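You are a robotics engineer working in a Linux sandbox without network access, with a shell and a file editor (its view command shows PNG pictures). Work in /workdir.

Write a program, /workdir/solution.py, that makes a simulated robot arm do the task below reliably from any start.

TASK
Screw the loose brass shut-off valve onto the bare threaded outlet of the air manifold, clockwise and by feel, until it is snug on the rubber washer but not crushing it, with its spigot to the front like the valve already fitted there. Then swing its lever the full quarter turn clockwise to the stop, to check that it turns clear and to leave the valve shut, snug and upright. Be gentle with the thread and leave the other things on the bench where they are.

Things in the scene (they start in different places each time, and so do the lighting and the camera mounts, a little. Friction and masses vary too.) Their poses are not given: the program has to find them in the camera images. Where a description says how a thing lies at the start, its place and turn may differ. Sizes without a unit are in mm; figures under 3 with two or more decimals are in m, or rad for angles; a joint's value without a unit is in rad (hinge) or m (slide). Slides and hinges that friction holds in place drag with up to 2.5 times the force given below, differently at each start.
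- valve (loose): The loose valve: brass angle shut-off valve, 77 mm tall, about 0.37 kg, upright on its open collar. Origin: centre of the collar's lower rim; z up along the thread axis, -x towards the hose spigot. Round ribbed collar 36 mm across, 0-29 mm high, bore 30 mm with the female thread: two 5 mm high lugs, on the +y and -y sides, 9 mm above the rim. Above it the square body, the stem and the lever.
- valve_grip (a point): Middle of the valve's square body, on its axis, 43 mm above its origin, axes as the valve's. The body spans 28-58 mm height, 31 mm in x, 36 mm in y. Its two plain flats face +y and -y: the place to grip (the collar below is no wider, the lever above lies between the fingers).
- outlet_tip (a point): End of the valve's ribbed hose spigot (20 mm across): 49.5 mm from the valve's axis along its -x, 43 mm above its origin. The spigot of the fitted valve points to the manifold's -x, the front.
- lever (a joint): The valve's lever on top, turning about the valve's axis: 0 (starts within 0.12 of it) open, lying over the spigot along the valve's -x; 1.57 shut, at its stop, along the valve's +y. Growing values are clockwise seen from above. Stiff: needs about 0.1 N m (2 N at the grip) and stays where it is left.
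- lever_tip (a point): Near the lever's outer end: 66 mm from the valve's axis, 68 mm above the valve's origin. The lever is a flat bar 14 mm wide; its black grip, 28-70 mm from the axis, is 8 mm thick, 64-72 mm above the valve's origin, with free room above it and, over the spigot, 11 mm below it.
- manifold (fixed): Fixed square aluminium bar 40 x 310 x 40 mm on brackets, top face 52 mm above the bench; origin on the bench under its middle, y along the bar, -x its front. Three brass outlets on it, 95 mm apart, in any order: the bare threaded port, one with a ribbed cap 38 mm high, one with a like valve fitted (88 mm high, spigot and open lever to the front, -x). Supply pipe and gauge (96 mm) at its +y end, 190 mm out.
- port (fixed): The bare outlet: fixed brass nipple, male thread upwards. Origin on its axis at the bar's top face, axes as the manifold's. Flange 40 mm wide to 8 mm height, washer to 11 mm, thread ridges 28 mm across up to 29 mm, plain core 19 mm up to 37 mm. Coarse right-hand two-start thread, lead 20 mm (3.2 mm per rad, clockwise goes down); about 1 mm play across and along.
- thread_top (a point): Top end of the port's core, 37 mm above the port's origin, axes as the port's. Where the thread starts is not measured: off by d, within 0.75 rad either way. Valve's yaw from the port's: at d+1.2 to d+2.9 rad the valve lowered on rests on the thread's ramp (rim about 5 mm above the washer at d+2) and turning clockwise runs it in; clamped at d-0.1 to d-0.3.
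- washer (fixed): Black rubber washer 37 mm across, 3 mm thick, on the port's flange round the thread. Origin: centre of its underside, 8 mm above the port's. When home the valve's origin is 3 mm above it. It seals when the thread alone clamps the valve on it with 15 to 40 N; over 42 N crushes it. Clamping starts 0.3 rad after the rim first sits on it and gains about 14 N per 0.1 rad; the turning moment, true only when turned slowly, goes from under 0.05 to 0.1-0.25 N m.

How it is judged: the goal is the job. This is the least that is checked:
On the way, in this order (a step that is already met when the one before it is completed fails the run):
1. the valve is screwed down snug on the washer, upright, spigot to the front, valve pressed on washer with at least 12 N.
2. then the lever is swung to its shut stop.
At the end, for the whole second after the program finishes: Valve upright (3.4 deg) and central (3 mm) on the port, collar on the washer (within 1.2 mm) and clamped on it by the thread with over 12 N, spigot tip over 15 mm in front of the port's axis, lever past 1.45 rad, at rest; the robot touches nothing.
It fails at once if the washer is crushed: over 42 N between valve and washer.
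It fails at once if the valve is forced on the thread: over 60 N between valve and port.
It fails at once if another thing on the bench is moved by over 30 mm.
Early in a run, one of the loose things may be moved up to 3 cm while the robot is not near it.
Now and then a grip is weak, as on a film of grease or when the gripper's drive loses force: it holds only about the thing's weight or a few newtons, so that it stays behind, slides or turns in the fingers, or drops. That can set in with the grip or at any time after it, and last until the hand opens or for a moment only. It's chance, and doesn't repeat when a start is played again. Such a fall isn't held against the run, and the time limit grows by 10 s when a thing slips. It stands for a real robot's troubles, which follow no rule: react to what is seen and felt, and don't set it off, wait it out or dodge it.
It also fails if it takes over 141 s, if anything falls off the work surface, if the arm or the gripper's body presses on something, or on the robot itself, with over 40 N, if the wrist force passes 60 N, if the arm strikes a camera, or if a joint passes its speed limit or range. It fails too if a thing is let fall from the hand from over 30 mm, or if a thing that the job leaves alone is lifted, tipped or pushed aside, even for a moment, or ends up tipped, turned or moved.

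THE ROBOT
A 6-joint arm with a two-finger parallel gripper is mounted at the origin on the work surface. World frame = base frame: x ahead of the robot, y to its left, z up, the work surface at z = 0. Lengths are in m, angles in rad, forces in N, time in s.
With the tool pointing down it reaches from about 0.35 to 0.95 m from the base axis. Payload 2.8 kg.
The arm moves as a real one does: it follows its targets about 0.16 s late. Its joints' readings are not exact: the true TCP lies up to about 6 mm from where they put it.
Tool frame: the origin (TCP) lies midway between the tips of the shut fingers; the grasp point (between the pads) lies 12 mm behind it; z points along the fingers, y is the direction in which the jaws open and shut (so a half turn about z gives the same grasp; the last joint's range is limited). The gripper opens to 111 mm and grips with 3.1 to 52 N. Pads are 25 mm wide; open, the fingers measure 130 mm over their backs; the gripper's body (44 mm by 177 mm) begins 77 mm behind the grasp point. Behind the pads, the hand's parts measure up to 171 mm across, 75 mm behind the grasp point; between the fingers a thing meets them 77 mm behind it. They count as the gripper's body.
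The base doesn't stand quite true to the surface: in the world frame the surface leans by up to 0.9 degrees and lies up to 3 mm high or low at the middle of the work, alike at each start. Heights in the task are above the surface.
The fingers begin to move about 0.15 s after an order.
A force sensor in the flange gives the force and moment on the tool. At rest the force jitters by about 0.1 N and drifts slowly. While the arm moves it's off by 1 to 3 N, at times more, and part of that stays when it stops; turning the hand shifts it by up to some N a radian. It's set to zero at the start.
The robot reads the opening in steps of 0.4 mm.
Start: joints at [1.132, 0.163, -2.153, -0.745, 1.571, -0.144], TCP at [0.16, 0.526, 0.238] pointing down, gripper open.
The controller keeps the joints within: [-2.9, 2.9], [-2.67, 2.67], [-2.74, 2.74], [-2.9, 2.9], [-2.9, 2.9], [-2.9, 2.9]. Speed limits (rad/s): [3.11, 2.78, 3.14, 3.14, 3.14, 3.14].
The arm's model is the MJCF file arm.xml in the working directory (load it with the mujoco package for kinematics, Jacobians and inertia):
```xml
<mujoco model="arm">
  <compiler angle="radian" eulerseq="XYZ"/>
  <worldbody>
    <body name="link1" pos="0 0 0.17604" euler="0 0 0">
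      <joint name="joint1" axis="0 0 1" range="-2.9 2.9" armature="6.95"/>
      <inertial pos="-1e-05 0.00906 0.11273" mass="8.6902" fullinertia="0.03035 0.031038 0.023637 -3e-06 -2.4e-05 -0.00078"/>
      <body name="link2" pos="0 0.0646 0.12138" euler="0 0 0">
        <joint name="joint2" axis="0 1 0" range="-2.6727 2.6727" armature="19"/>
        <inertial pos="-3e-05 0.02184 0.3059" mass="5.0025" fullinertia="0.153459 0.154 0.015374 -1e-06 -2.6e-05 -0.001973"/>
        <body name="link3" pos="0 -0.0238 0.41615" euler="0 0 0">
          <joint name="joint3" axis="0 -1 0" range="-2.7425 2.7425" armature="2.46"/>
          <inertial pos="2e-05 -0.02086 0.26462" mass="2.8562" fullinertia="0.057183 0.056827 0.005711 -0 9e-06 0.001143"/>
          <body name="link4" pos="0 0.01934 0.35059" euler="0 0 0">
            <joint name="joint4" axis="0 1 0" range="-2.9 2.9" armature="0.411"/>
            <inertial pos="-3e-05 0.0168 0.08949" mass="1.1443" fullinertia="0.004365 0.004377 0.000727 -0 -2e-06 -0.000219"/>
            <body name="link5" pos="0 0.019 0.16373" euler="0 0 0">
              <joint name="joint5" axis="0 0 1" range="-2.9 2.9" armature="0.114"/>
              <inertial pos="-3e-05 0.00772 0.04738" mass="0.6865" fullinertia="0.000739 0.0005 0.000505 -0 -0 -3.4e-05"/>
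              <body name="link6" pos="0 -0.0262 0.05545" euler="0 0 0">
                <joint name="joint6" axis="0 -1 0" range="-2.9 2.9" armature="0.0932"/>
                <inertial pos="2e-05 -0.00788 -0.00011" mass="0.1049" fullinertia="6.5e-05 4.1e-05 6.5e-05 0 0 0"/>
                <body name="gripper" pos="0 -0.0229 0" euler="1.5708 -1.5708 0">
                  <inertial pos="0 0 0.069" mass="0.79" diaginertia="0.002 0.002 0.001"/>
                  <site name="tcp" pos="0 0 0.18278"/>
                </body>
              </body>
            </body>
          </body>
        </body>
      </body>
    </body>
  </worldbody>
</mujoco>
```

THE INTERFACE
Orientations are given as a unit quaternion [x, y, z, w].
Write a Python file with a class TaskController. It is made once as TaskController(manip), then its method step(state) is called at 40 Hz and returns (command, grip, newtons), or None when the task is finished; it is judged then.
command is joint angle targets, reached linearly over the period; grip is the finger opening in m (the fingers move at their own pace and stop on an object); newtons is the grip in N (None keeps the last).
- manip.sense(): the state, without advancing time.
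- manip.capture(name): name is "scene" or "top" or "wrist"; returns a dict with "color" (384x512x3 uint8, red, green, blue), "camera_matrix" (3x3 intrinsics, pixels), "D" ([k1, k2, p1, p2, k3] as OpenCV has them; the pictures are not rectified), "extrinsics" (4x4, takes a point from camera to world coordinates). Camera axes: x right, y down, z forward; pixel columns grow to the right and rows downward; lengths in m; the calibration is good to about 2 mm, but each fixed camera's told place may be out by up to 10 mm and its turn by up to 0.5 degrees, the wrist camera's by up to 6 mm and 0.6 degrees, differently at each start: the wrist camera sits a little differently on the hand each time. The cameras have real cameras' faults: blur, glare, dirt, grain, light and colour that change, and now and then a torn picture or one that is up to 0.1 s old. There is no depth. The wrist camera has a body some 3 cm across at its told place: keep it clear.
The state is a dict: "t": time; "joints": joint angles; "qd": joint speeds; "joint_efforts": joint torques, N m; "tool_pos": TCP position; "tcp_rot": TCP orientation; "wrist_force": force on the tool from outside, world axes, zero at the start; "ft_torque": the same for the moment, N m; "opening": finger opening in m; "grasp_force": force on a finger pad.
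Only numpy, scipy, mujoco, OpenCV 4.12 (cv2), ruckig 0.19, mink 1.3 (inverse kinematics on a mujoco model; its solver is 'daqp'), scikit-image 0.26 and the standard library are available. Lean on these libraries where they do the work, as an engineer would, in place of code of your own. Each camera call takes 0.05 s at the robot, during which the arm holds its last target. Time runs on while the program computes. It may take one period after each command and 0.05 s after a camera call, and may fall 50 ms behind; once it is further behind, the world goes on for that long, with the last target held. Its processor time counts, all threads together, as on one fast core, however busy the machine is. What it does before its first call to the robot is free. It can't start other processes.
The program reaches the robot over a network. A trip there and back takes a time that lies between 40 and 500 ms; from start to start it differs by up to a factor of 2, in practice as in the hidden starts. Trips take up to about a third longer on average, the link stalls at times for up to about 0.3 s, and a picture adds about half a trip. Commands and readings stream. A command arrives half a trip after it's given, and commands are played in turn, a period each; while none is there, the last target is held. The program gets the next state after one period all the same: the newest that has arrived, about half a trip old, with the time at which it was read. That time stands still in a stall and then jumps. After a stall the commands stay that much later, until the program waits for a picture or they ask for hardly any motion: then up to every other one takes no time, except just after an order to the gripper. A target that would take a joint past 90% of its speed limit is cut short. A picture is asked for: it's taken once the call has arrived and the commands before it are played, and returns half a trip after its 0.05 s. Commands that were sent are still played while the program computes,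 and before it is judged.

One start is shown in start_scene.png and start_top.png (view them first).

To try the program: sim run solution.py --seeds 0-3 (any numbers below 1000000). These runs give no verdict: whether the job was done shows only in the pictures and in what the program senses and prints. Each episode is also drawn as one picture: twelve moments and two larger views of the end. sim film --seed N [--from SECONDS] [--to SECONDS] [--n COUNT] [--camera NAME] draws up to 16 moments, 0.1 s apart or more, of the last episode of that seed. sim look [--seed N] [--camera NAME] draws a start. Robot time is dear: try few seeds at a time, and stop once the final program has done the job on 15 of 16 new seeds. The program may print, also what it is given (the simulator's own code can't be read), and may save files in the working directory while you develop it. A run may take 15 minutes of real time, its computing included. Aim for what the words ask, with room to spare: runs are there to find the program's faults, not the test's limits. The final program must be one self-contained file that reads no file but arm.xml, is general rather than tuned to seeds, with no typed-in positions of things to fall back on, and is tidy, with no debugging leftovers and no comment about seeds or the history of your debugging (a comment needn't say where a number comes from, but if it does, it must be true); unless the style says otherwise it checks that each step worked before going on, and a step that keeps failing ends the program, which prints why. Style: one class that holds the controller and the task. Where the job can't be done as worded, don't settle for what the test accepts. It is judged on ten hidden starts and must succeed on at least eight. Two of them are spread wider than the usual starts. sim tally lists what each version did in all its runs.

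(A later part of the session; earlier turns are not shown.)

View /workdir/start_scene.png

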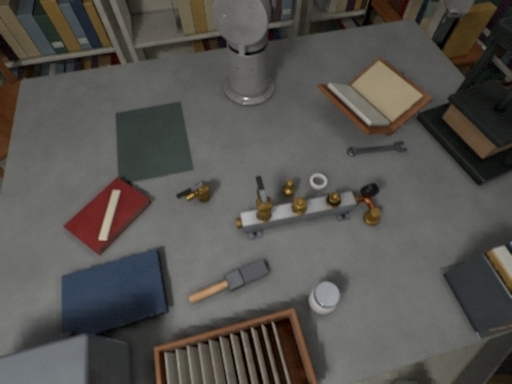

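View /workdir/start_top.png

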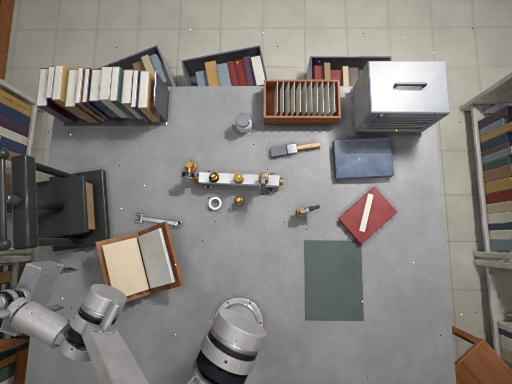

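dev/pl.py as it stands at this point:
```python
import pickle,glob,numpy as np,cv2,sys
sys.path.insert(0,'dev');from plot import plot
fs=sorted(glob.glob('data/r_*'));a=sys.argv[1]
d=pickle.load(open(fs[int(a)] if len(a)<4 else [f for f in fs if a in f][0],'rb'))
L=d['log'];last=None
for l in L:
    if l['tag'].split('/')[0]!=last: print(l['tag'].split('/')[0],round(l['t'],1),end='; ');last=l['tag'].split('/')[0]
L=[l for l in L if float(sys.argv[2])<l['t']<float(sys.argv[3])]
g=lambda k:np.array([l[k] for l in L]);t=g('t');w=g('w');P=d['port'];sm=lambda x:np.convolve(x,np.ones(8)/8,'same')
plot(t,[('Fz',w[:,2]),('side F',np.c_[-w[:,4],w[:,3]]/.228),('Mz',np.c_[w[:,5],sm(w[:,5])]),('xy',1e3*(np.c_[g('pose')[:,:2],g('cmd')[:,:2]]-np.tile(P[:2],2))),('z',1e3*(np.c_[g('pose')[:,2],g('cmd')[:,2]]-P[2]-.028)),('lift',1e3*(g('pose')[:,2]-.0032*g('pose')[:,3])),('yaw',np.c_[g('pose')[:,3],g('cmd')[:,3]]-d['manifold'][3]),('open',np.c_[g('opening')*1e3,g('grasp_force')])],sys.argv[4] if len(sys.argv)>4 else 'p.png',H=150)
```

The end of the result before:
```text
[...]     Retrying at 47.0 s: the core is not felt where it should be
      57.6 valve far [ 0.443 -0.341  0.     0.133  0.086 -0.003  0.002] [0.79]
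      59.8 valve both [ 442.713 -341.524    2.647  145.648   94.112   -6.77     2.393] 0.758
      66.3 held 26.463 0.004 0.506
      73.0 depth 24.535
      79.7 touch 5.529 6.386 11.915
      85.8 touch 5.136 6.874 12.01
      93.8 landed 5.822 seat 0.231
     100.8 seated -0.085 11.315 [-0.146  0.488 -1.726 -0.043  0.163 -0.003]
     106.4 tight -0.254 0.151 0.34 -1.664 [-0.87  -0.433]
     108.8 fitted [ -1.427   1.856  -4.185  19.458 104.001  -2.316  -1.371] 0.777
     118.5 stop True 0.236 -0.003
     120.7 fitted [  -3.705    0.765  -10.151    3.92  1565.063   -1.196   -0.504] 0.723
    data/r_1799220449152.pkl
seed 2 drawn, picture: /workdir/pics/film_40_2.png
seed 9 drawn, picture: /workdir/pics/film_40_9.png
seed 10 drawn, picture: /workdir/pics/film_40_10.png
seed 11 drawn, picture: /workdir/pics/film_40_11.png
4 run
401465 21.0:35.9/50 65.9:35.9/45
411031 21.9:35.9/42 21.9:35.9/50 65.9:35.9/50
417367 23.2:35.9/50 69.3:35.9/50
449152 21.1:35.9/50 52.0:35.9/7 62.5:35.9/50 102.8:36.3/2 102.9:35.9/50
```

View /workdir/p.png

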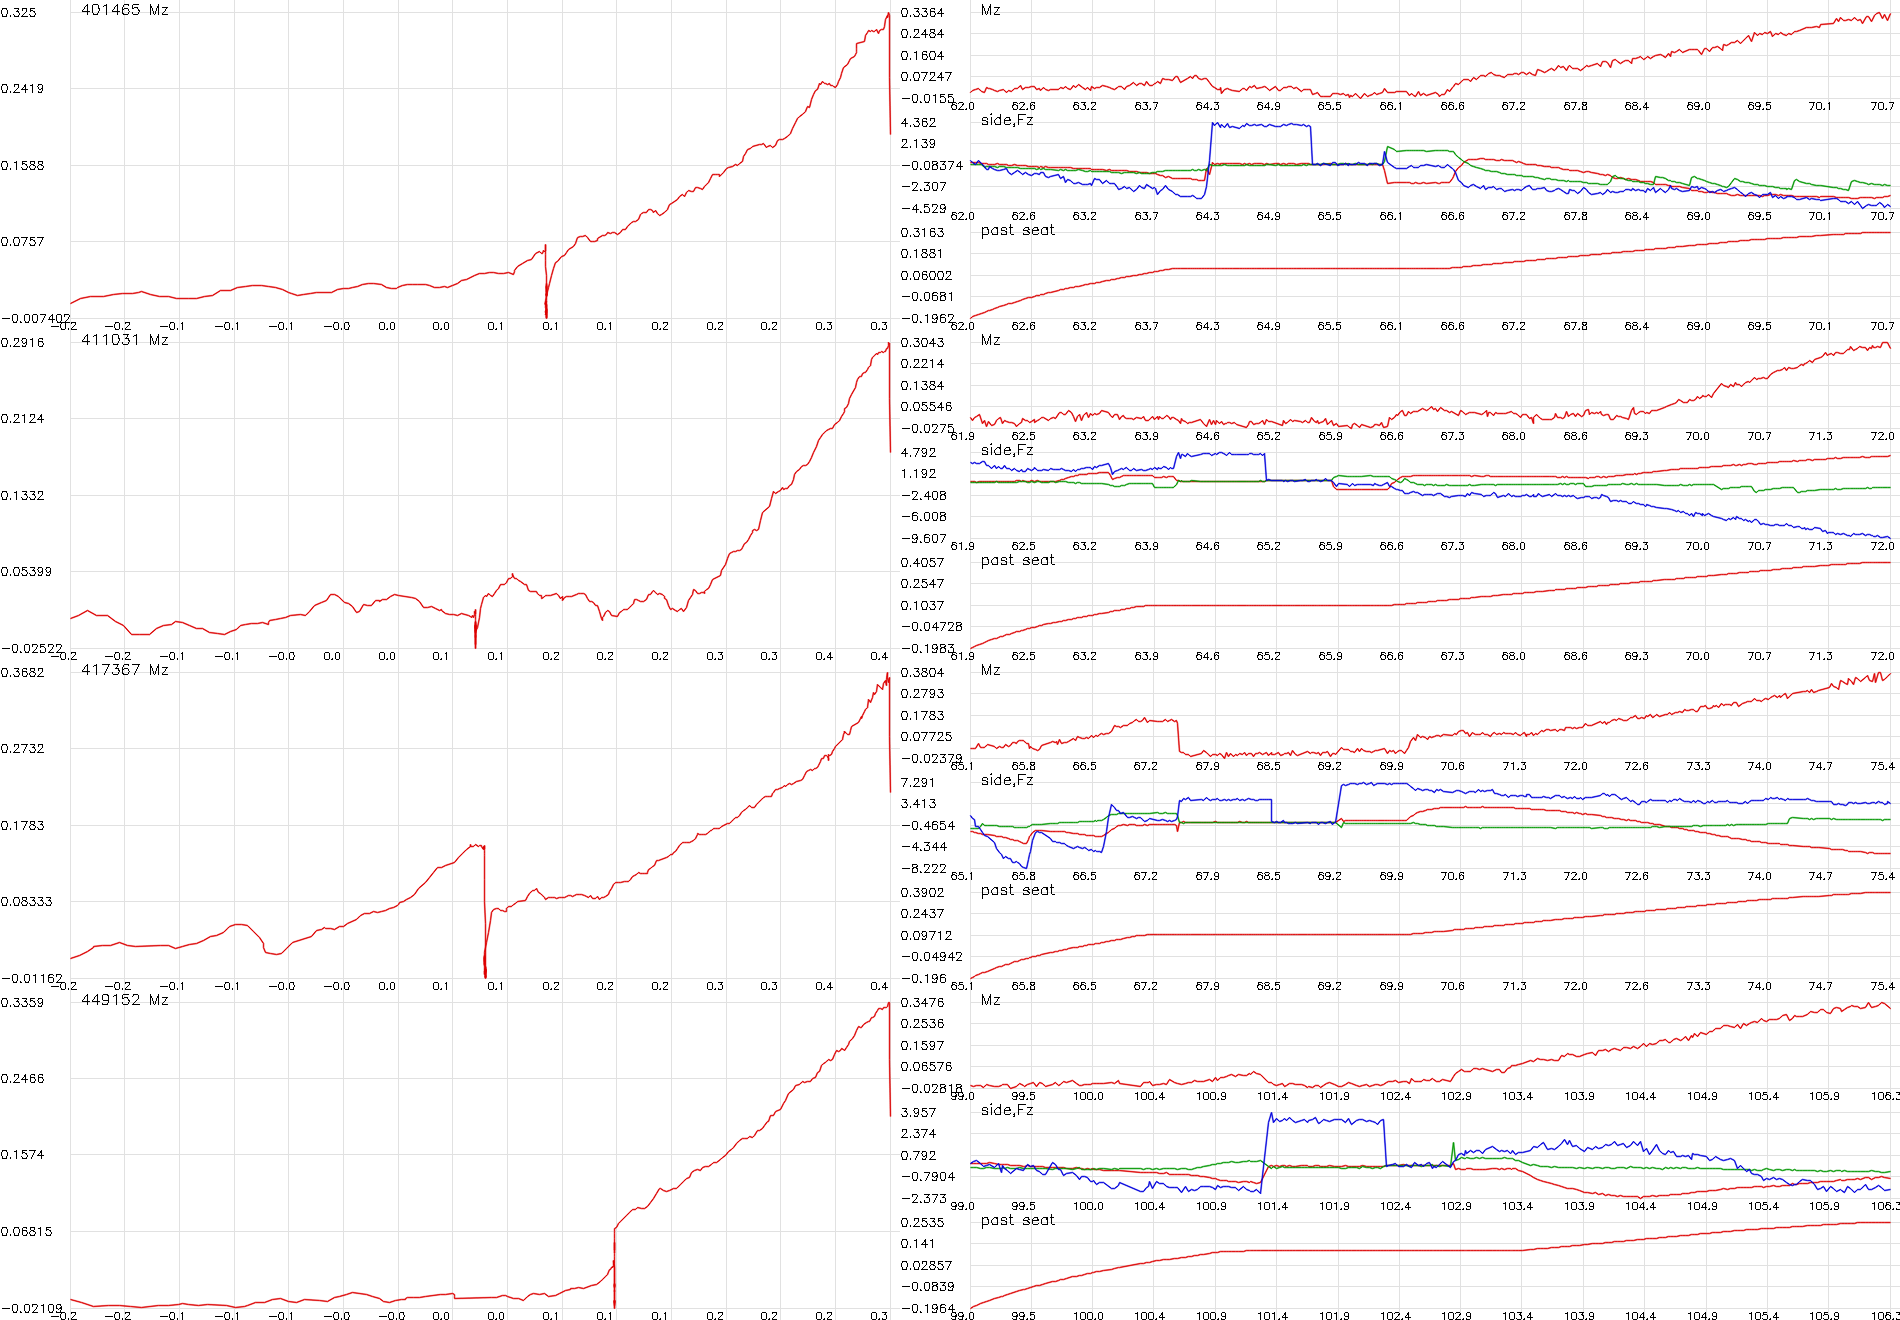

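```bash
cd /workdir; python dev/pl.py 449152 24 56; sim film --seed 11 --from 30 --to 56 --n 16 --camera wrist; sim tally
```

View /workdir/p.png

```bash
cd /workdir; sed -n 1,480p solution.py
```

```text
 0.0; _locate_port 1.8; _locate_valve 11.8; _pick 17.5; _carry 21.1; _touch_core 24.4; _centre 32.5; _put_back 47.0; _locate_valve 54.3; _pick 59.3; _carry 62.5; _touch_core 65.8; _centre 74.1; _land 87.7; _run_in 93.8; _tighten 100.8; _shut_lever 106.4;  120.2; picture: /workdir/pics/part_3_11.png
versions 1-1: 1 runs
version 2, dev/e1.py: 1 runs, on seeds 0; peak wrist force 1 N, highest fall 0 mm, largest shift of a thing to be left alone 0 mm
version 3, dev/explore0.py: 14 runs, on seeds 0-13; peak wrist force 0 N, highest fall 0 mm, largest shift of a thing to be left alone 0 mm
version 4, dev/e2.py: 1 runs, on seeds 0; peak wrist force 30 N, highest fall 27 mm, largest shift of a thing to be left alone 0 mm
version 5, dev/logged.py: 1 runs, on seeds 0; peak wrist force 17 N, highest fall 0 mm, largest shift of a thing to be left alone 0 mm
version 6, dev/logged.py: 1 runs, on seeds 0; peak wrist force 36 N, highest fall 0 mm, largest shift of a thing to be left alone 0 mm
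version 7, dev/logged.py: 1 runs, on seeds 0; peak wrist force 31 N, highest fall 0 mm, largest shift of a thing to be left alone 0 mm
version 8, dev/logged.py: 3 runs, on seeds 0,5,7; peak wrist force 31 N, highest fall 0 mm, largest shift of a thing to be left alone 0 mm
version 9, dev/logged.py: 2 runs, on seeds 0,5; peak wrist force 34 N, highest fall 0 mm, largest shift of a thing to be left alone 0 mm
version 10, dev/logged.py: 3 runs, on seeds 0-1,7; peak wrist force 25 N, highest fall 0 mm, largest shift of a thing to be left alone 0 mm
version 11, dev/logged.py: 4 runs, on seeds 0,2-4; peak wrist force 21 N, highest fall 0 mm, largest shift of a thing to be left alone 0 mm
version 12, dev/logged.py: 4 runs, on seeds 2-3,6,8; peak wrist force 27 N, highest fall 0 mm, largest shift of a thing to be left alone 0 mm
version 13, dev/logged.py: 4 runs, on seeds 2,9-11; peak wrist force 13 N, highest fall 0 mm, largest shift of a thing to be left alone 0 mm
The program as it stands hasn't run.
```

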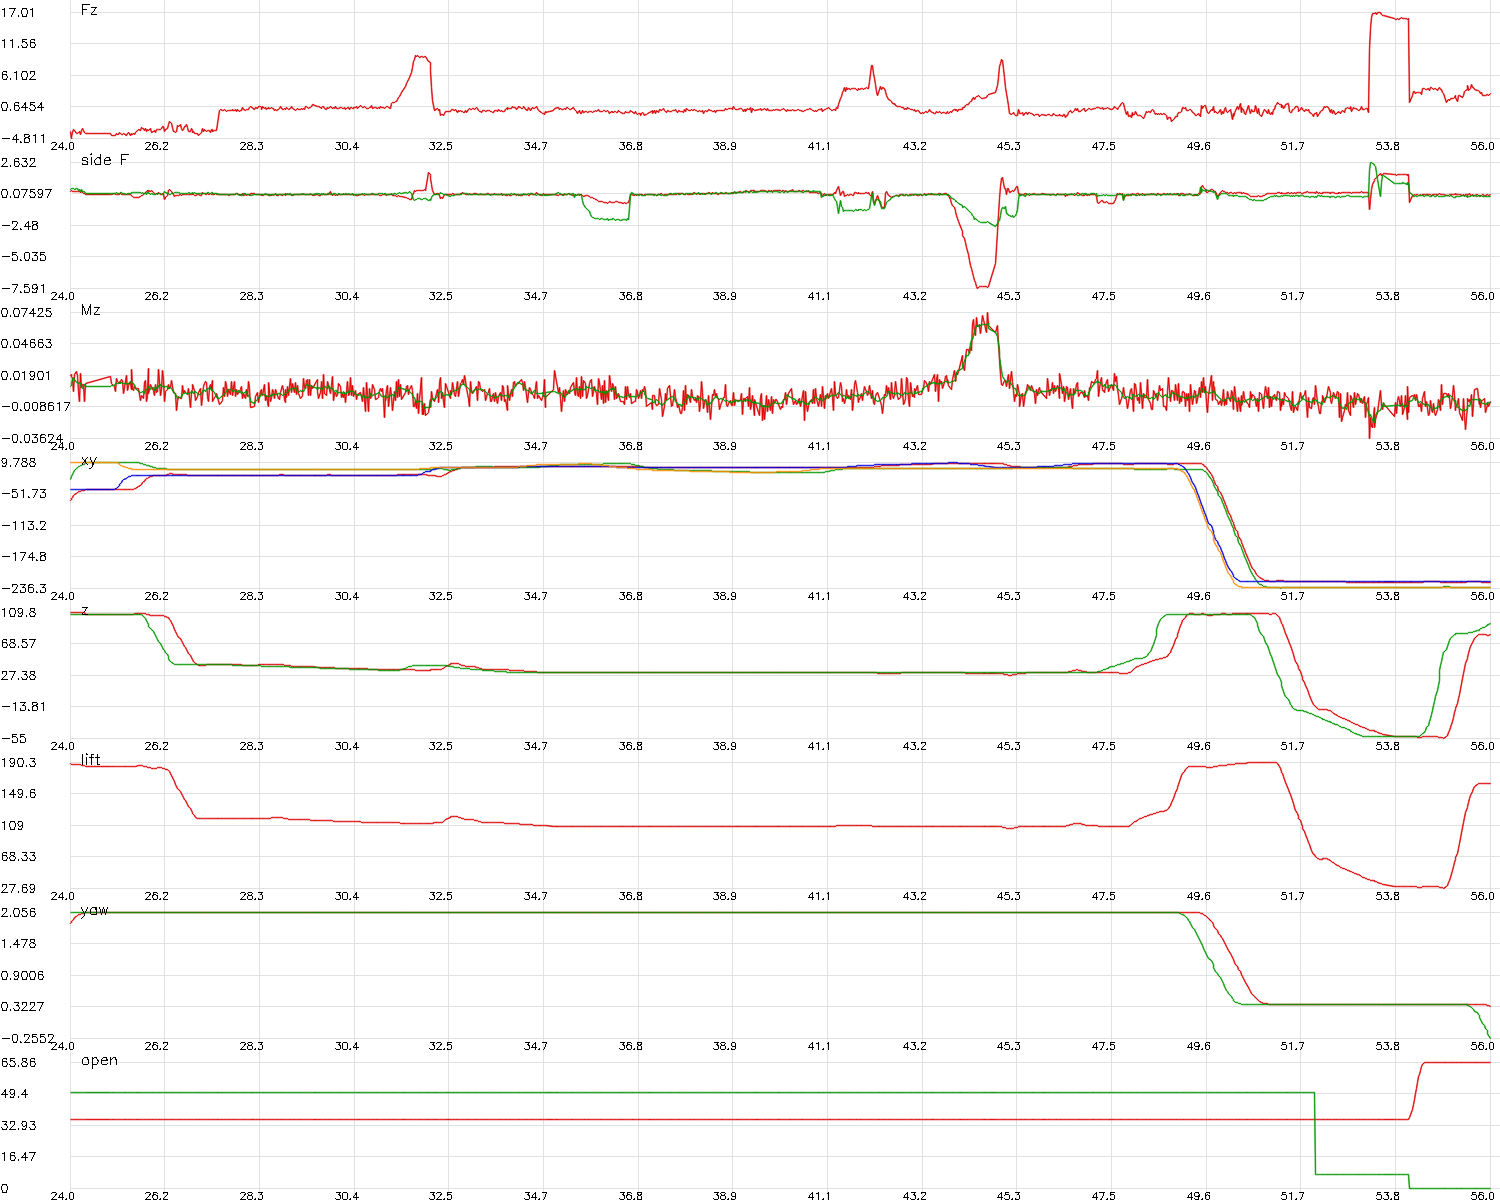

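```text
"""Screw the loose shut-off valve onto the manifold's bare port, then shut its lever."""
from itertools import permutations, product
from types import SimpleNamespace

import cv2
import mink
import mujoco
import numpy as np
import ruckig
from scipy.ndimage import map_coordinates, maximum_filter
from scipy.optimize import least_squares
from scipy.spatial.transform import Rotation

MM = 1e-3
DT = 0.025

# The things.
BAR_TOP = 0.052
OUTLET_PITCH = 0.095
WASHER_TOP = 0.011
CORE_TOP = 0.037
CORE_CLEARANCE = 0.0055
LEAD = 0.0032
RIM_RADIUS = 0.0165
START_YAW = 2.05
BODY_WIDTH = 0.036
LEVER_STOP = 1.57
SNUG_MOMENT = 0.34
MOMENT_PER_RAD = 2.4
WIND_UP = 0.018
MOMENT_PER_PRESS = 0.005

# The robot.
WRIST_LIMIT = 2.86
ARM_OFFSET = 0.079
FULL_OPENING = 0.111
GRIP_OPENING = 0.066
GRIP_HEIGHT = 0.028
FIRM_GRIP = 50.0
LIGHT_GRIP = 7.0
FINGER_ANGLE = 0.33
LOOK_HEIGHT = 0.165
WORK_AREA = np.arange(0.25, 0.95, 0.004), np.arange(-0.54, 0.54, 0.004)
SENSOR_TO_RIM = 0.228
TRAVEL_HEIGHT = 0.19

PLAIN, BRASS, BLACK, SHINY = range(4)
VALVE_SPREAD = [0.01, 0.01, 0.005, 0.2, 0.1, 0.005, 0.005]


class TaskController:
    def __init__(self, manip):
        cv2.setNumThreads(1)
        self.manip = manip
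        self.arm = mink.Configuration(mujoco.MjModel.from_xml_path("arm.xml"))
        self.tcp_task = mink.FrameTask("tcp", "site", position_cost=1.0, orientation_cost=[0.02, 0.02, 1.0])
        self.idle_joints = []
        self.script = None
        self.state = None
        self.target = None
        self.opening = FULL_OPENING
        self.grip_force = FIRM_GRIP
        self.history = []
        self.stale_ticks = 0
        self.bias = np.zeros((3, 6))
        self.mount = np.zeros(6)
        self._build_shapes()

    def step(self, state):
        self._record(state)
        if self.script is None:
            self.arm.update(np.array(state["joints"]))
            self.target = self._pose().copy()
            self.parking = self.target[:2].copy(), None, self.target[3]
            self.script = self._task()
        try:
            next(self.script)
        except StopIteration:
            return None
        except RuntimeError as reason:
            print(f"Stopped at {state['t']:.1f} s: {reason}")
            return None
        return self._joint_targets(), self.opening, self.grip_force

    # ------------------------------------------------------------------ the task

    def _task(self):
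        fixed_views = [self._view("top"), self._view("scene")]
        self.manifold = self._search_manifold(fixed_views, *WORK_AREA, np.arange(-np.pi, np.pi, 0.05))
        guesses = self._search_valve(fixed_views, *WORK_AREA)
        yield from self._move(z=0.28)
        yield from self._locate_port()
        for _ in range(4):
            valve = yield from self._locate_valve(guesses)
            if abs(self._wrap(valve[3] - self._grip_yaw(valve))) > 0.03:
                valve = yield from self._turn_on_bench(valve)
            elif ((yield from self._pick(valve, self._grip_yaw(valve))) and (yield from self._carry(valve))
                  and (yield from self._touch_core()) and (yield from self._centre())
                  and (yield from self._land()) and (yield from self._run_in())):
                break
            else:
                yield from self._put_back(valve)
            guesses = [valve]
        else:
            raise RuntimeError("could not get the valve onto the thread")
        yield from self._tighten()
        yield from self._shut_lever()

    def _locate_port(self):
        """Find the bare port, and calibrate the wrist camera and the force sensor by turning the hand over it."""
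        grid = np.arange(-0.25, 0.25, 0.003)
        for attempt in range(3):
            yield from self._move(self.manifold[:2] - (0.02 + 0.03 * attempt) * self._heading(self.manifold[3]), 0.24,
                                  self.manifold[3], speed=0.45)
            overview = yield from self._look()
            rough = self._search_manifold([overview], self.manifold[0] + grid, self.manifold[1] + grid,
                                          self.manifold[3] + np.arange(-0.2, 0.2, 0.02))
            manifold, port = self._identify_outlets(overview, rough)
            views, first = [overview], len(self.history)
            for turn in (-1.0, 0.55, 2.1):
                yield from self._move(port[:2], LOOK_HEIGHT, self._reachable_yaw(port, manifold[3] + turn))
                views.append((yield from self._look()))
            self.mount = np.zeros(6)
            port, support = self._fit(views, self._port_shape, port, [0.01] * 3, (10, 6, 4, 3, 2.5), calibrate=True)
            self.note('port', port * 1e3, self.mount * 1e3, support)
            if support > 0.42:
                self.manifold, self.port = manifold, port
                sweep = np.array(self.history[first:])
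                self.bias = np.linalg.lstsq(self._bias_terms(sweep[:, 3]), sweep[:, 4:], rcond=None)[0]
                return
        raise RuntimeError("cannot make out the bare port")

    def _locate_valve(self, guesses):
        """Pose of the valve standing on the bench, from two close looks."""
        self.opening = GRIP_OPENING
        for _ in range(2):
            for guess in guesses:
                valve = yield from self._inspect(guess)
                if valve is not None:
                    return valve
            yield from self._move(z=0.3)
            yield from self._move(*self.parking, speed=0.45)
            yield from self._wait(0.3)
            guesses = self._search_valve([self._view("top"), self._view("scene")], *WORK_AREA)
        raise RuntimeError("cannot find the loose valve standing upright")

    def _inspect(self, guess):
        grid = np.arange(-0.1, 0.1, 0.002)
        yaw = self._grip_yaw(guess)
        yield from self._move(z=max(self.target[2], LOOK_HEIGHT))
        yield from self._move(guess[:2], 0.19, yaw - 1.2 * np.sign(yaw - self._base_turn(guess)), speed=0.4)
        far = yield from self._look()
        fits = [self._fit([far], self._valve_shape, rough, VALVE_SPREAD)
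                for rough in self._search_valve([far], guess[0] + grid, guess[1] + grid)]
        valve, support = max(fits, key=lambda fit: fit[1], default=(None, 0))
        self.note('valve far', valve, [round(f[1], 2) for f in fits])
        if support < 0.4:
            return None
        yield from self._move(valve[:2], yaw=self._grip_yaw(valve), z=0.11)
        near = yield from self._look()
        valve, support = self._fit([far, near], self._valve_shape, valve, VALVE_SPREAD, (10, 6, 4, 3, 2.5))
        self.note('valve both', valve * 1e3, support)
        return valve if support > 0.4 else None

    def _turn_on_bench(self, valve):
        """The last joint cannot reach this yaw: take the valve the other way round and stand it at a better one."""
        base = self._base_turn(valve)
        if (yield from self._pick(valve, base + self._wrap(valve[3] + np.pi - base))):
            valve = np.r_[valve[:3], base + 2.4, valve[4:]]
            yield from self._move(z=self.target[2] + 0.008, speed=0.05)
            yield from self._move(yaw=valve[3] - np.pi, turn_speed=1.0)
        yield from self._set_down(valve)
        return valve

    def _pick(self, valve, yaw):
        yield from self._move(valve[:2], yaw=yaw)
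        yield from self._move(z=valve[2] + GRIP_HEIGHT, speed=0.1)
        yield from self._settle(0.0022)
        return (yield from self._grip())

    def _grip(self):
        for _ in range(3):
            self.opening, self.grip_force = 0.0, FIRM_GRIP
            if (yield from self._wait(2.0, until=self._holding)):
                return True
            self.note('poor grip', self.state['opening'], self.state['grasp_force'])
            yield from self._release(BODY_WIDTH + 0.012)
        return False

    def _release(self, opening):
        self.opening = opening
        yield from self._wait(2.5, until=lambda: self.state["opening"] > min(opening - 0.002, BODY_WIDTH + 0.015))

    def _carry(self, valve):
        """Bring the valve to the front of the port and check there that it still sits square in the fingers."""
        def lost():
            return not self._holding()

        front = self.port[:2] - 0.045 * self._heading(self.manifold[3])
        start_yaw = self._reachable_yaw(self.port, self.manifold[3] + START_YAW)
        if ((yield from self._move(z=TRAVEL_HEIGHT, speed=0.2, until=lost))
                or (yield from self._move(front, yaw=start_yaw, until=lost))):
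            return self._failed("the grip gave way")
        view = yield from self._look()
        self.lever = valve[4]
        self.depth, pitch, support = self._fit_held_valve(view)
        self.note('held', self.depth * 1e3, pitch, support)
        if lost() or support < 0.25 or self.depth > GRIP_HEIGHT + 0.012 or abs(pitch) > 0.07:
            return self._failed("the valve has slipped in the fingers")
        return True

    def _touch_core(self):
        """Rest the collar's rim on the top of the core, to learn its height exactly."""
        top = self.port[2] + CORE_TOP
        yield from self._move(self.port[:2] + RIM_RADIUS * self._heading(self.target[3] + np.pi / 2))
        yield from self._move(z=top + max(self.depth - 0.002, GRIP_HEIGHT) + 0.004, speed=0.1)
        yield from self._tare()
        if not (yield from self._move(z=top + GRIP_HEIGHT - 0.007, speed=0.002,
                                      until=lambda: self._wrench(2)[2] > 1.8)):
            return self._failed("the collar did not meet the core")
        self.rim_zero = self._pose()[2] - CORE_TOP
        self.note('depth', (self.rim_zero - self.port[2]) * 1e3)
        yield from self._move(z=self.rim_zero + CORE_TOP + 0.005, speed=0.03)
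        yield from self._move(self.port[:2], speed=0.03)
        return self._holding() or self._failed("the grip gave way")

    def _centre(self):
        """With the plain core in the bore, feel for it on four sides and go to the middle."""
        yield from self._move(z=self.rim_zero + CORE_TOP + 0.001, speed=0.01)
        if (yield from self._move(z=self.rim_zero + 0.033, speed=0.005, until=lambda: self._wrench()[2] > 4)):
            return self._failed("the collar does not go over the core")
        outward = self.port[:2] / np.linalg.norm(self.port[:2])
        centre = self.port[:2].copy()
        for axis in (np.array([-outward[1], outward[0]]), outward):
            ahead = yield from self._probe(centre, axis, CORE_CLEARANCE - 0.0015)
            behind = yield from self._probe(centre, -axis, 2 * CORE_CLEARANCE - ahead)
            self.note('touch', ahead * 1e3, behind * 1e3, (ahead + behind) * 1e3)
            centre += axis * (ahead - behind) / 2
            yield from self._move(self.target[:2] + 0.0018 * axis, speed=0.002)
            yield from self._move(centre, speed=0.01)
            yield from self._settle(0.0014)
            if not 0.008 < ahead + behind < 0.016 or abs(ahead - behind) > 0.008 or not self._holding():
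                return self._failed("the core is not felt where it should be")
        return True

    def _probe(self, centre, way, free):
        def touching():
            return self._side_force(2) @ way < -1.2

        if not (yield from self._move(centre + free * way, speed=0.01, until=touching)):
            yield from self._move(centre + 0.011 * way, speed=0.0023, until=touching)
        return (self._pose()[:2] - centre) @ way

    def _land(self):
        """Lower the lugs onto the thread's ramp. How high that is tells where the thread starts."""
        def landed():
            return self._wrench(3)[2] > 2.0

        yield from self._tare(0.6)
        if not (yield from self._move(z=self.rim_zero + 0.020, speed=0.005, until=landed)):
            yield from self._move(z=self.rim_zero + 0.011, speed=0.0014, until=landed)
        self.landing = self._pose().copy()
        gap = self.landing[2] - self.rim_zero - WASHER_TOP
        self.seat_yaw = self.landing[3] - gap / LEAD
        self.note('landed', gap * 1e3, 'seat', self.seat_yaw - self.manifold[3])
        return 0.0015 < gap < 0.0095 or self._failed("the valve does not come to rest on the thread's ramp")

    def _run_in(self):
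        """Follow the helix down, resting lightly on it, until the rim sits on the washer."""
        self.idle_joints = [0, 2]
        while self.target[3] > self.seat_yaw - 0.1:
            wrench, ahead = self._wrench(6), self.target[3] - self.seat_yaw
            if wrench[5] > 0.15 or np.abs(wrench[:3]).max() > 28:
                if ahead < 0.25:
                    break
                yield from self._unscrew()
                return self._failed("the thread binds")
            sinking = 1.1 - wrench[2] / 10 if ahead > 0 else 0.6 - wrench[2] / 8
            yield from self._screw(np.clip(0.12 + 0.7 * ahead, 0.12, 0.35), sinking)
        yield from self._wait(0.4)
        self.note('seated', self._pose()[3] - self.seat_yaw, (self._pose()[2] - self.rim_zero) * 1e3, self._wrench(8))
        return True

    def _screw(self, rate, sinking):
        """One period of turning about the port's axis, going down by a share of the lead and yielding sideways."""
        offset, side = self.target[:2] - self.port[:2], self._side_force(6)
        side *= max(0.0, 1 - 1.5 / max(np.linalg.norm(side), 1e-6))
        drift = rate * np.array([offset[1], -offset[0]]) + np.clip(5e-5 * side, -4e-4, 4e-4)
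        yield from self._advance([*drift, -LEAD * rate * np.clip(sinking, 0, 2), -rate])

    def _unscrew(self):
        self.idle_joints = []
        yield from self._move(z=self.landing[2] + 0.001, yaw=self.landing[3], turn_speed=0.4,
                              until=lambda: abs(self._wrench()[2]) > 25)

    def _put_back(self, valve):
        """Stand the valve where it was picked up, if it is still in the hand."""
        if self.state["opening"] > 0.005 and np.linalg.norm(self.target[:2] - valve[:2]) > 0.002:
            if self.target[2] < self.port[2] + CORE_TOP + GRIP_HEIGHT + 0.012:
                yield from self._move(z=self.port[2] + CORE_TOP + GRIP_HEIGHT + 0.012, speed=0.02)
            yield from self._move(z=TRAVEL_HEIGHT, speed=0.2)
            yield from self._move(valve[:2], yaw=self._grip_yaw(valve))
        yield from self._set_down(valve)

    def _set_down(self, valve):
        """Under a light grip the valve slides in the fingers as it lands, and stands itself upright."""
        if self.state["opening"] > BODY_WIDTH - 0.004:
            yield from self._move(z=min(self.target[2], valve[2] + 0.062), speed=0.15)
            self.grip_force = LIGHT_GRIP
            yield from self._move(z=valve[2] + GRIP_HEIGHT - 0.001, speed=0.025)
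        elif self.state["opening"] > 0.005:
            yield from self._move(z=min(self.target[2], valve[2] + 0.08), speed=0.15)
            yield from self._tare()
            yield from self._move(z=valve[2] + 0.055, speed=0.003, until=lambda: self._wrench()[2] > 2.5)
        yield from self._wait(0.3)
        yield from self._release(GRIP_OPENING)

    def _regrip(self):
        """Let go so that the valve settles on the washer, and take it again without strain."""
        yield from self._release(BODY_WIDTH + 0.008)
        self.idle_joints = [0, 1, 2, 3]
        yield from self._tare()
        self.target[:3] = self._pose()[:3]
        if not (yield from self._grip()):
            raise RuntimeError("cannot grip the valve on the port")

    def _clamp_moment(self):
        """The turning moment, less the washer friction that the hand's own pressing adds."""
        wrench = self._wrench(6)
        return wrench[5] - MOMENT_PER_PRESS * wrench[2]

    def _tighten(self):
        """Turn to the snug moment. It only counts if the hand was not straining the valve as well."""
        for attempt in range(5):
            yield from self._regrip()
            start = self._pose()[3]
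            if attempt:
                yield from self._move(yaw=start - WIND_UP, turn_speed=0.04)
                yield from self._finish_turn()
            if self._clamp_moment() < 0.85 * SNUG_MOMENT:
                yield from self._turn_until_snug()
            strained = (abs(self._wrench(6)[2]) > 10 or np.linalg.norm(self._side_force(6)) > 6
                        or abs(self.seat_yaw - self._pose()[3] - 0.35) > 0.15)
            self.note('tight', self._pose()[3] - self.seat_yaw, start - self._pose()[3], self._clamp_moment(), self._wrench(6)[2], self._side_force(6))
            if self._clamp_moment() > 0.82 * SNUG_MOMENT and (not strained or start - self._pose()[3] < 0.07):
                return
        raise RuntimeError("cannot feel the valve come snug")

    def _turn_until_snug(self):
        """Stop early by the moment that the turn already ordered, but not yet felt, will add."""
        while self._clamp_moment() + MOMENT_PER_RAD * (self._pose()[3] - self.target[3]) < SNUG_MOMENT:
            if not self._holding(least_force=12) or abs(self._wrench(6)[2]) > 14:
                break
            if self.target[3] < self.manifold[3] - 1.2:
                raise RuntimeError("the valve does not come tight with its spigot to the front")
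            yield from self._screw(0.06 if self._clamp_moment() < 0.18 else 0.04, sinking=0)
        yield from self._finish_turn()

    def _finish_turn(self):
        yield from self._wait(1.5, until=lambda: self._pose()[3] - self.target[3] < 0.003)
        yield from self._wait(0.2)

    def _shut_lever(self):
        body_yaw, seat = self._pose()[3], self.port[2] + WASHER_TOP
        yield from self._release(FULL_OPENING)
        self.idle_joints = []
        valve = yield from self._inspect_fitted(body_yaw, self.lever)
        for _ in range(3):
            stopped = yield from self._push_lever(max(body_yaw, valve[3] - 0.02), valve[3] - valve[4], seat)
            valve = yield from self._inspect_fitted(body_yaw, LEVER_STOP)
            if stopped and valve[4] > LEVER_STOP - 0.12:
                return
            self._failed("the lever is not at its stop")
            body_yaw, seat = valve[3], seat - 0.002
        raise RuntimeError("cannot swing the lever to its stop")

    def _inspect_fitted(self, body_yaw, lever):
        seat = self.port[2] + WASHER_TOP
        yield from self._move(self.port[:2], seat + 0.10, speed=0.15)
        for _ in range(2):
            view = yield from self._look()
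            for guesses in ([(body_yaw, lever)], product(body_yaw - np.arange(0, 0.5, 0.2), np.arange(0, 1.7, 0.2))):
                valve, support = max((self._fit([view], self._valve_shape, [*self.port[:2], seat, *guess, 0, 0],
                                                VALVE_SPREAD) for guess in guesses), key=lambda fit: fit[1])
                self.note('fitted', (valve - [*self.port[:2], seat, body_yaw, 0, 0, 0]) * 1e3, support)
                if support > 0.35:
                    return valve
        raise RuntimeError("the valve is not seen standing on the port")

    def _push_lever(self, body_yaw, lever_yaw, seat):
        """Push the lever round with the side of one open finger, turning the hand about the valve's axis.

        The stop is approached slowly: pushing on it would tighten the valve further.
        """
        at_stop = body_yaw + FINGER_ANGLE
        swing = lever_yaw - body_yaw + LEVER_STOP + 0.13
        if at_stop + swing > self._base_turn(self.port) + WRIST_LIMIT:
            at_stop -= np.pi
        yield from self._move(yaw=at_stop + swing)
        yield from self._move(z=seat + 0.061, speed=0.1)
        yield from self._tare(0.7)
        yield from self._move(yaw=at_stop + 0.05, turn_speed=0.5, until=lambda: self._wrench()[5] > SNUG_MOMENT)
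        yield from self._wait(0.5)
        limit = np.clip(self._wrench(16)[5], 0.1, 0.27) + 0.045
        while self._wrench(5)[5] < limit and self.target[3] > self._reachable_yaw(self.port, at_stop - 0.3):
            yield from self._advance([0, 0, 0, -0.025])
        stopped = self._wrench(5)[5] >= limit
        self.note('stop', stopped, limit, self._pose()[3] - at_stop)
        yield from self._move(yaw=self.target[3] + 0.15)
        return stopped

    def _failed(self, reason):
        print(f"Retrying at {self.state['t']:.1f} s: {reason}")
        return False

    # ------------------------------------------------------------------ moving

    def _joint_targets(self):
        """Inverse kinematics for the target.

        The big joints stick and jump on tiny moves. Those listed as idle are therefore told to be where they are,
        so that their drives build up no force, and the other joints make up for them.
        """
        idle = []
        if self.idle_joints:
            angles = self.arm.q
            angles[self.idle_joints] = np.array(self.state["joints"])[self.idle_joints]
            self.arm.update(angles)
            idle = [mink.DofFreezingTask(self.arm.model, self.idle_joints)]
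        pointing_down = mink.SO3.from_z_radians(self.target[3]) @ mink.SO3.from_x_radians(np.pi)
        self.tcp_task.set_target(mink.SE3.from_rotation_and_translation(pointing_down, self.target[:3]))
        for _ in range(6):
            change = mink.solve_ik(self.arm, [self.tcp_task], 1.0, "daqp", damping=1e-9, constraints=idle)
            self.arm.integrate_inplace(change, 1.0)
            if np.abs(change).max() < 1e-4:
                break
        return self.arm.q

    def _move(self, xy=None, z=None, yaw=None, speed=0.3, turn_speed=1.8, until=None):
        """Go straight to a pose; return True if `until` cut the move short."""
        start, goal = self.target.copy(), self.target.copy()
        for part, value in ((slice(0, 2), xy), (2, z), (3, yaw)):
            if value is not None:
                goal[part] = value
        length, angle = np.linalg.norm((goal - start)[:3]), abs(goal[3] - start[3])
        limits = ruckig.InputParameter(1)
        limits.current_position, limits.target_position = [0.0], [1.0]
        limits.max_velocity = [1 / max(length / speed, angle / turn_speed, 1e-3)]
        limits.max_acceleration = [1 / max(length / 0.8, angle / 4.0, 1e-3)]
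        limits.max_jerk = [6 * limits.max_acceleration[0]]
        path = ruckig.Trajectory(1)
        ruckig.Ruckig(1).calculate(limits, path)
        for t in np.arange(DT, path.duration + DT, DT):
            self.target = start + (goal - start) * path.at_time(min(t, path.duration))[0][0]
            yield
            if until and until():
                return True
        return False

    def _advance(self, velocity):
        """One period of motion by feel; none while the link has stalled and nothing new is felt."""
        if self.stale_ticks < 4:
            self.target = self.target + DT * np.array(velocity)
        yield

    def _settle(self, tolerance):
        """Wait for the hand to arrive. Friction can hold a joint short after a quick reversal; a slow one frees it."""
        for _ in range(2):
            if (yield from self._wait(1.3, until=lambda: np.linalg.norm((self._pose() - self.target)[:3]) < tolerance)):
                return
            self.note('stuck', (self._pose() - self.target) * 1e3)
            goal = self.target.copy()
            self.target[:3] = self._pose()[:3]
            yield from self._move(goal[:2], goal[2], speed=0.0025)

    def _wait(self, seconds, until=None):
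        for _ in range(round(seconds / DT)):
            yield
            if until and until():
                return True
```

View /workdir/pics/part_3_11.png

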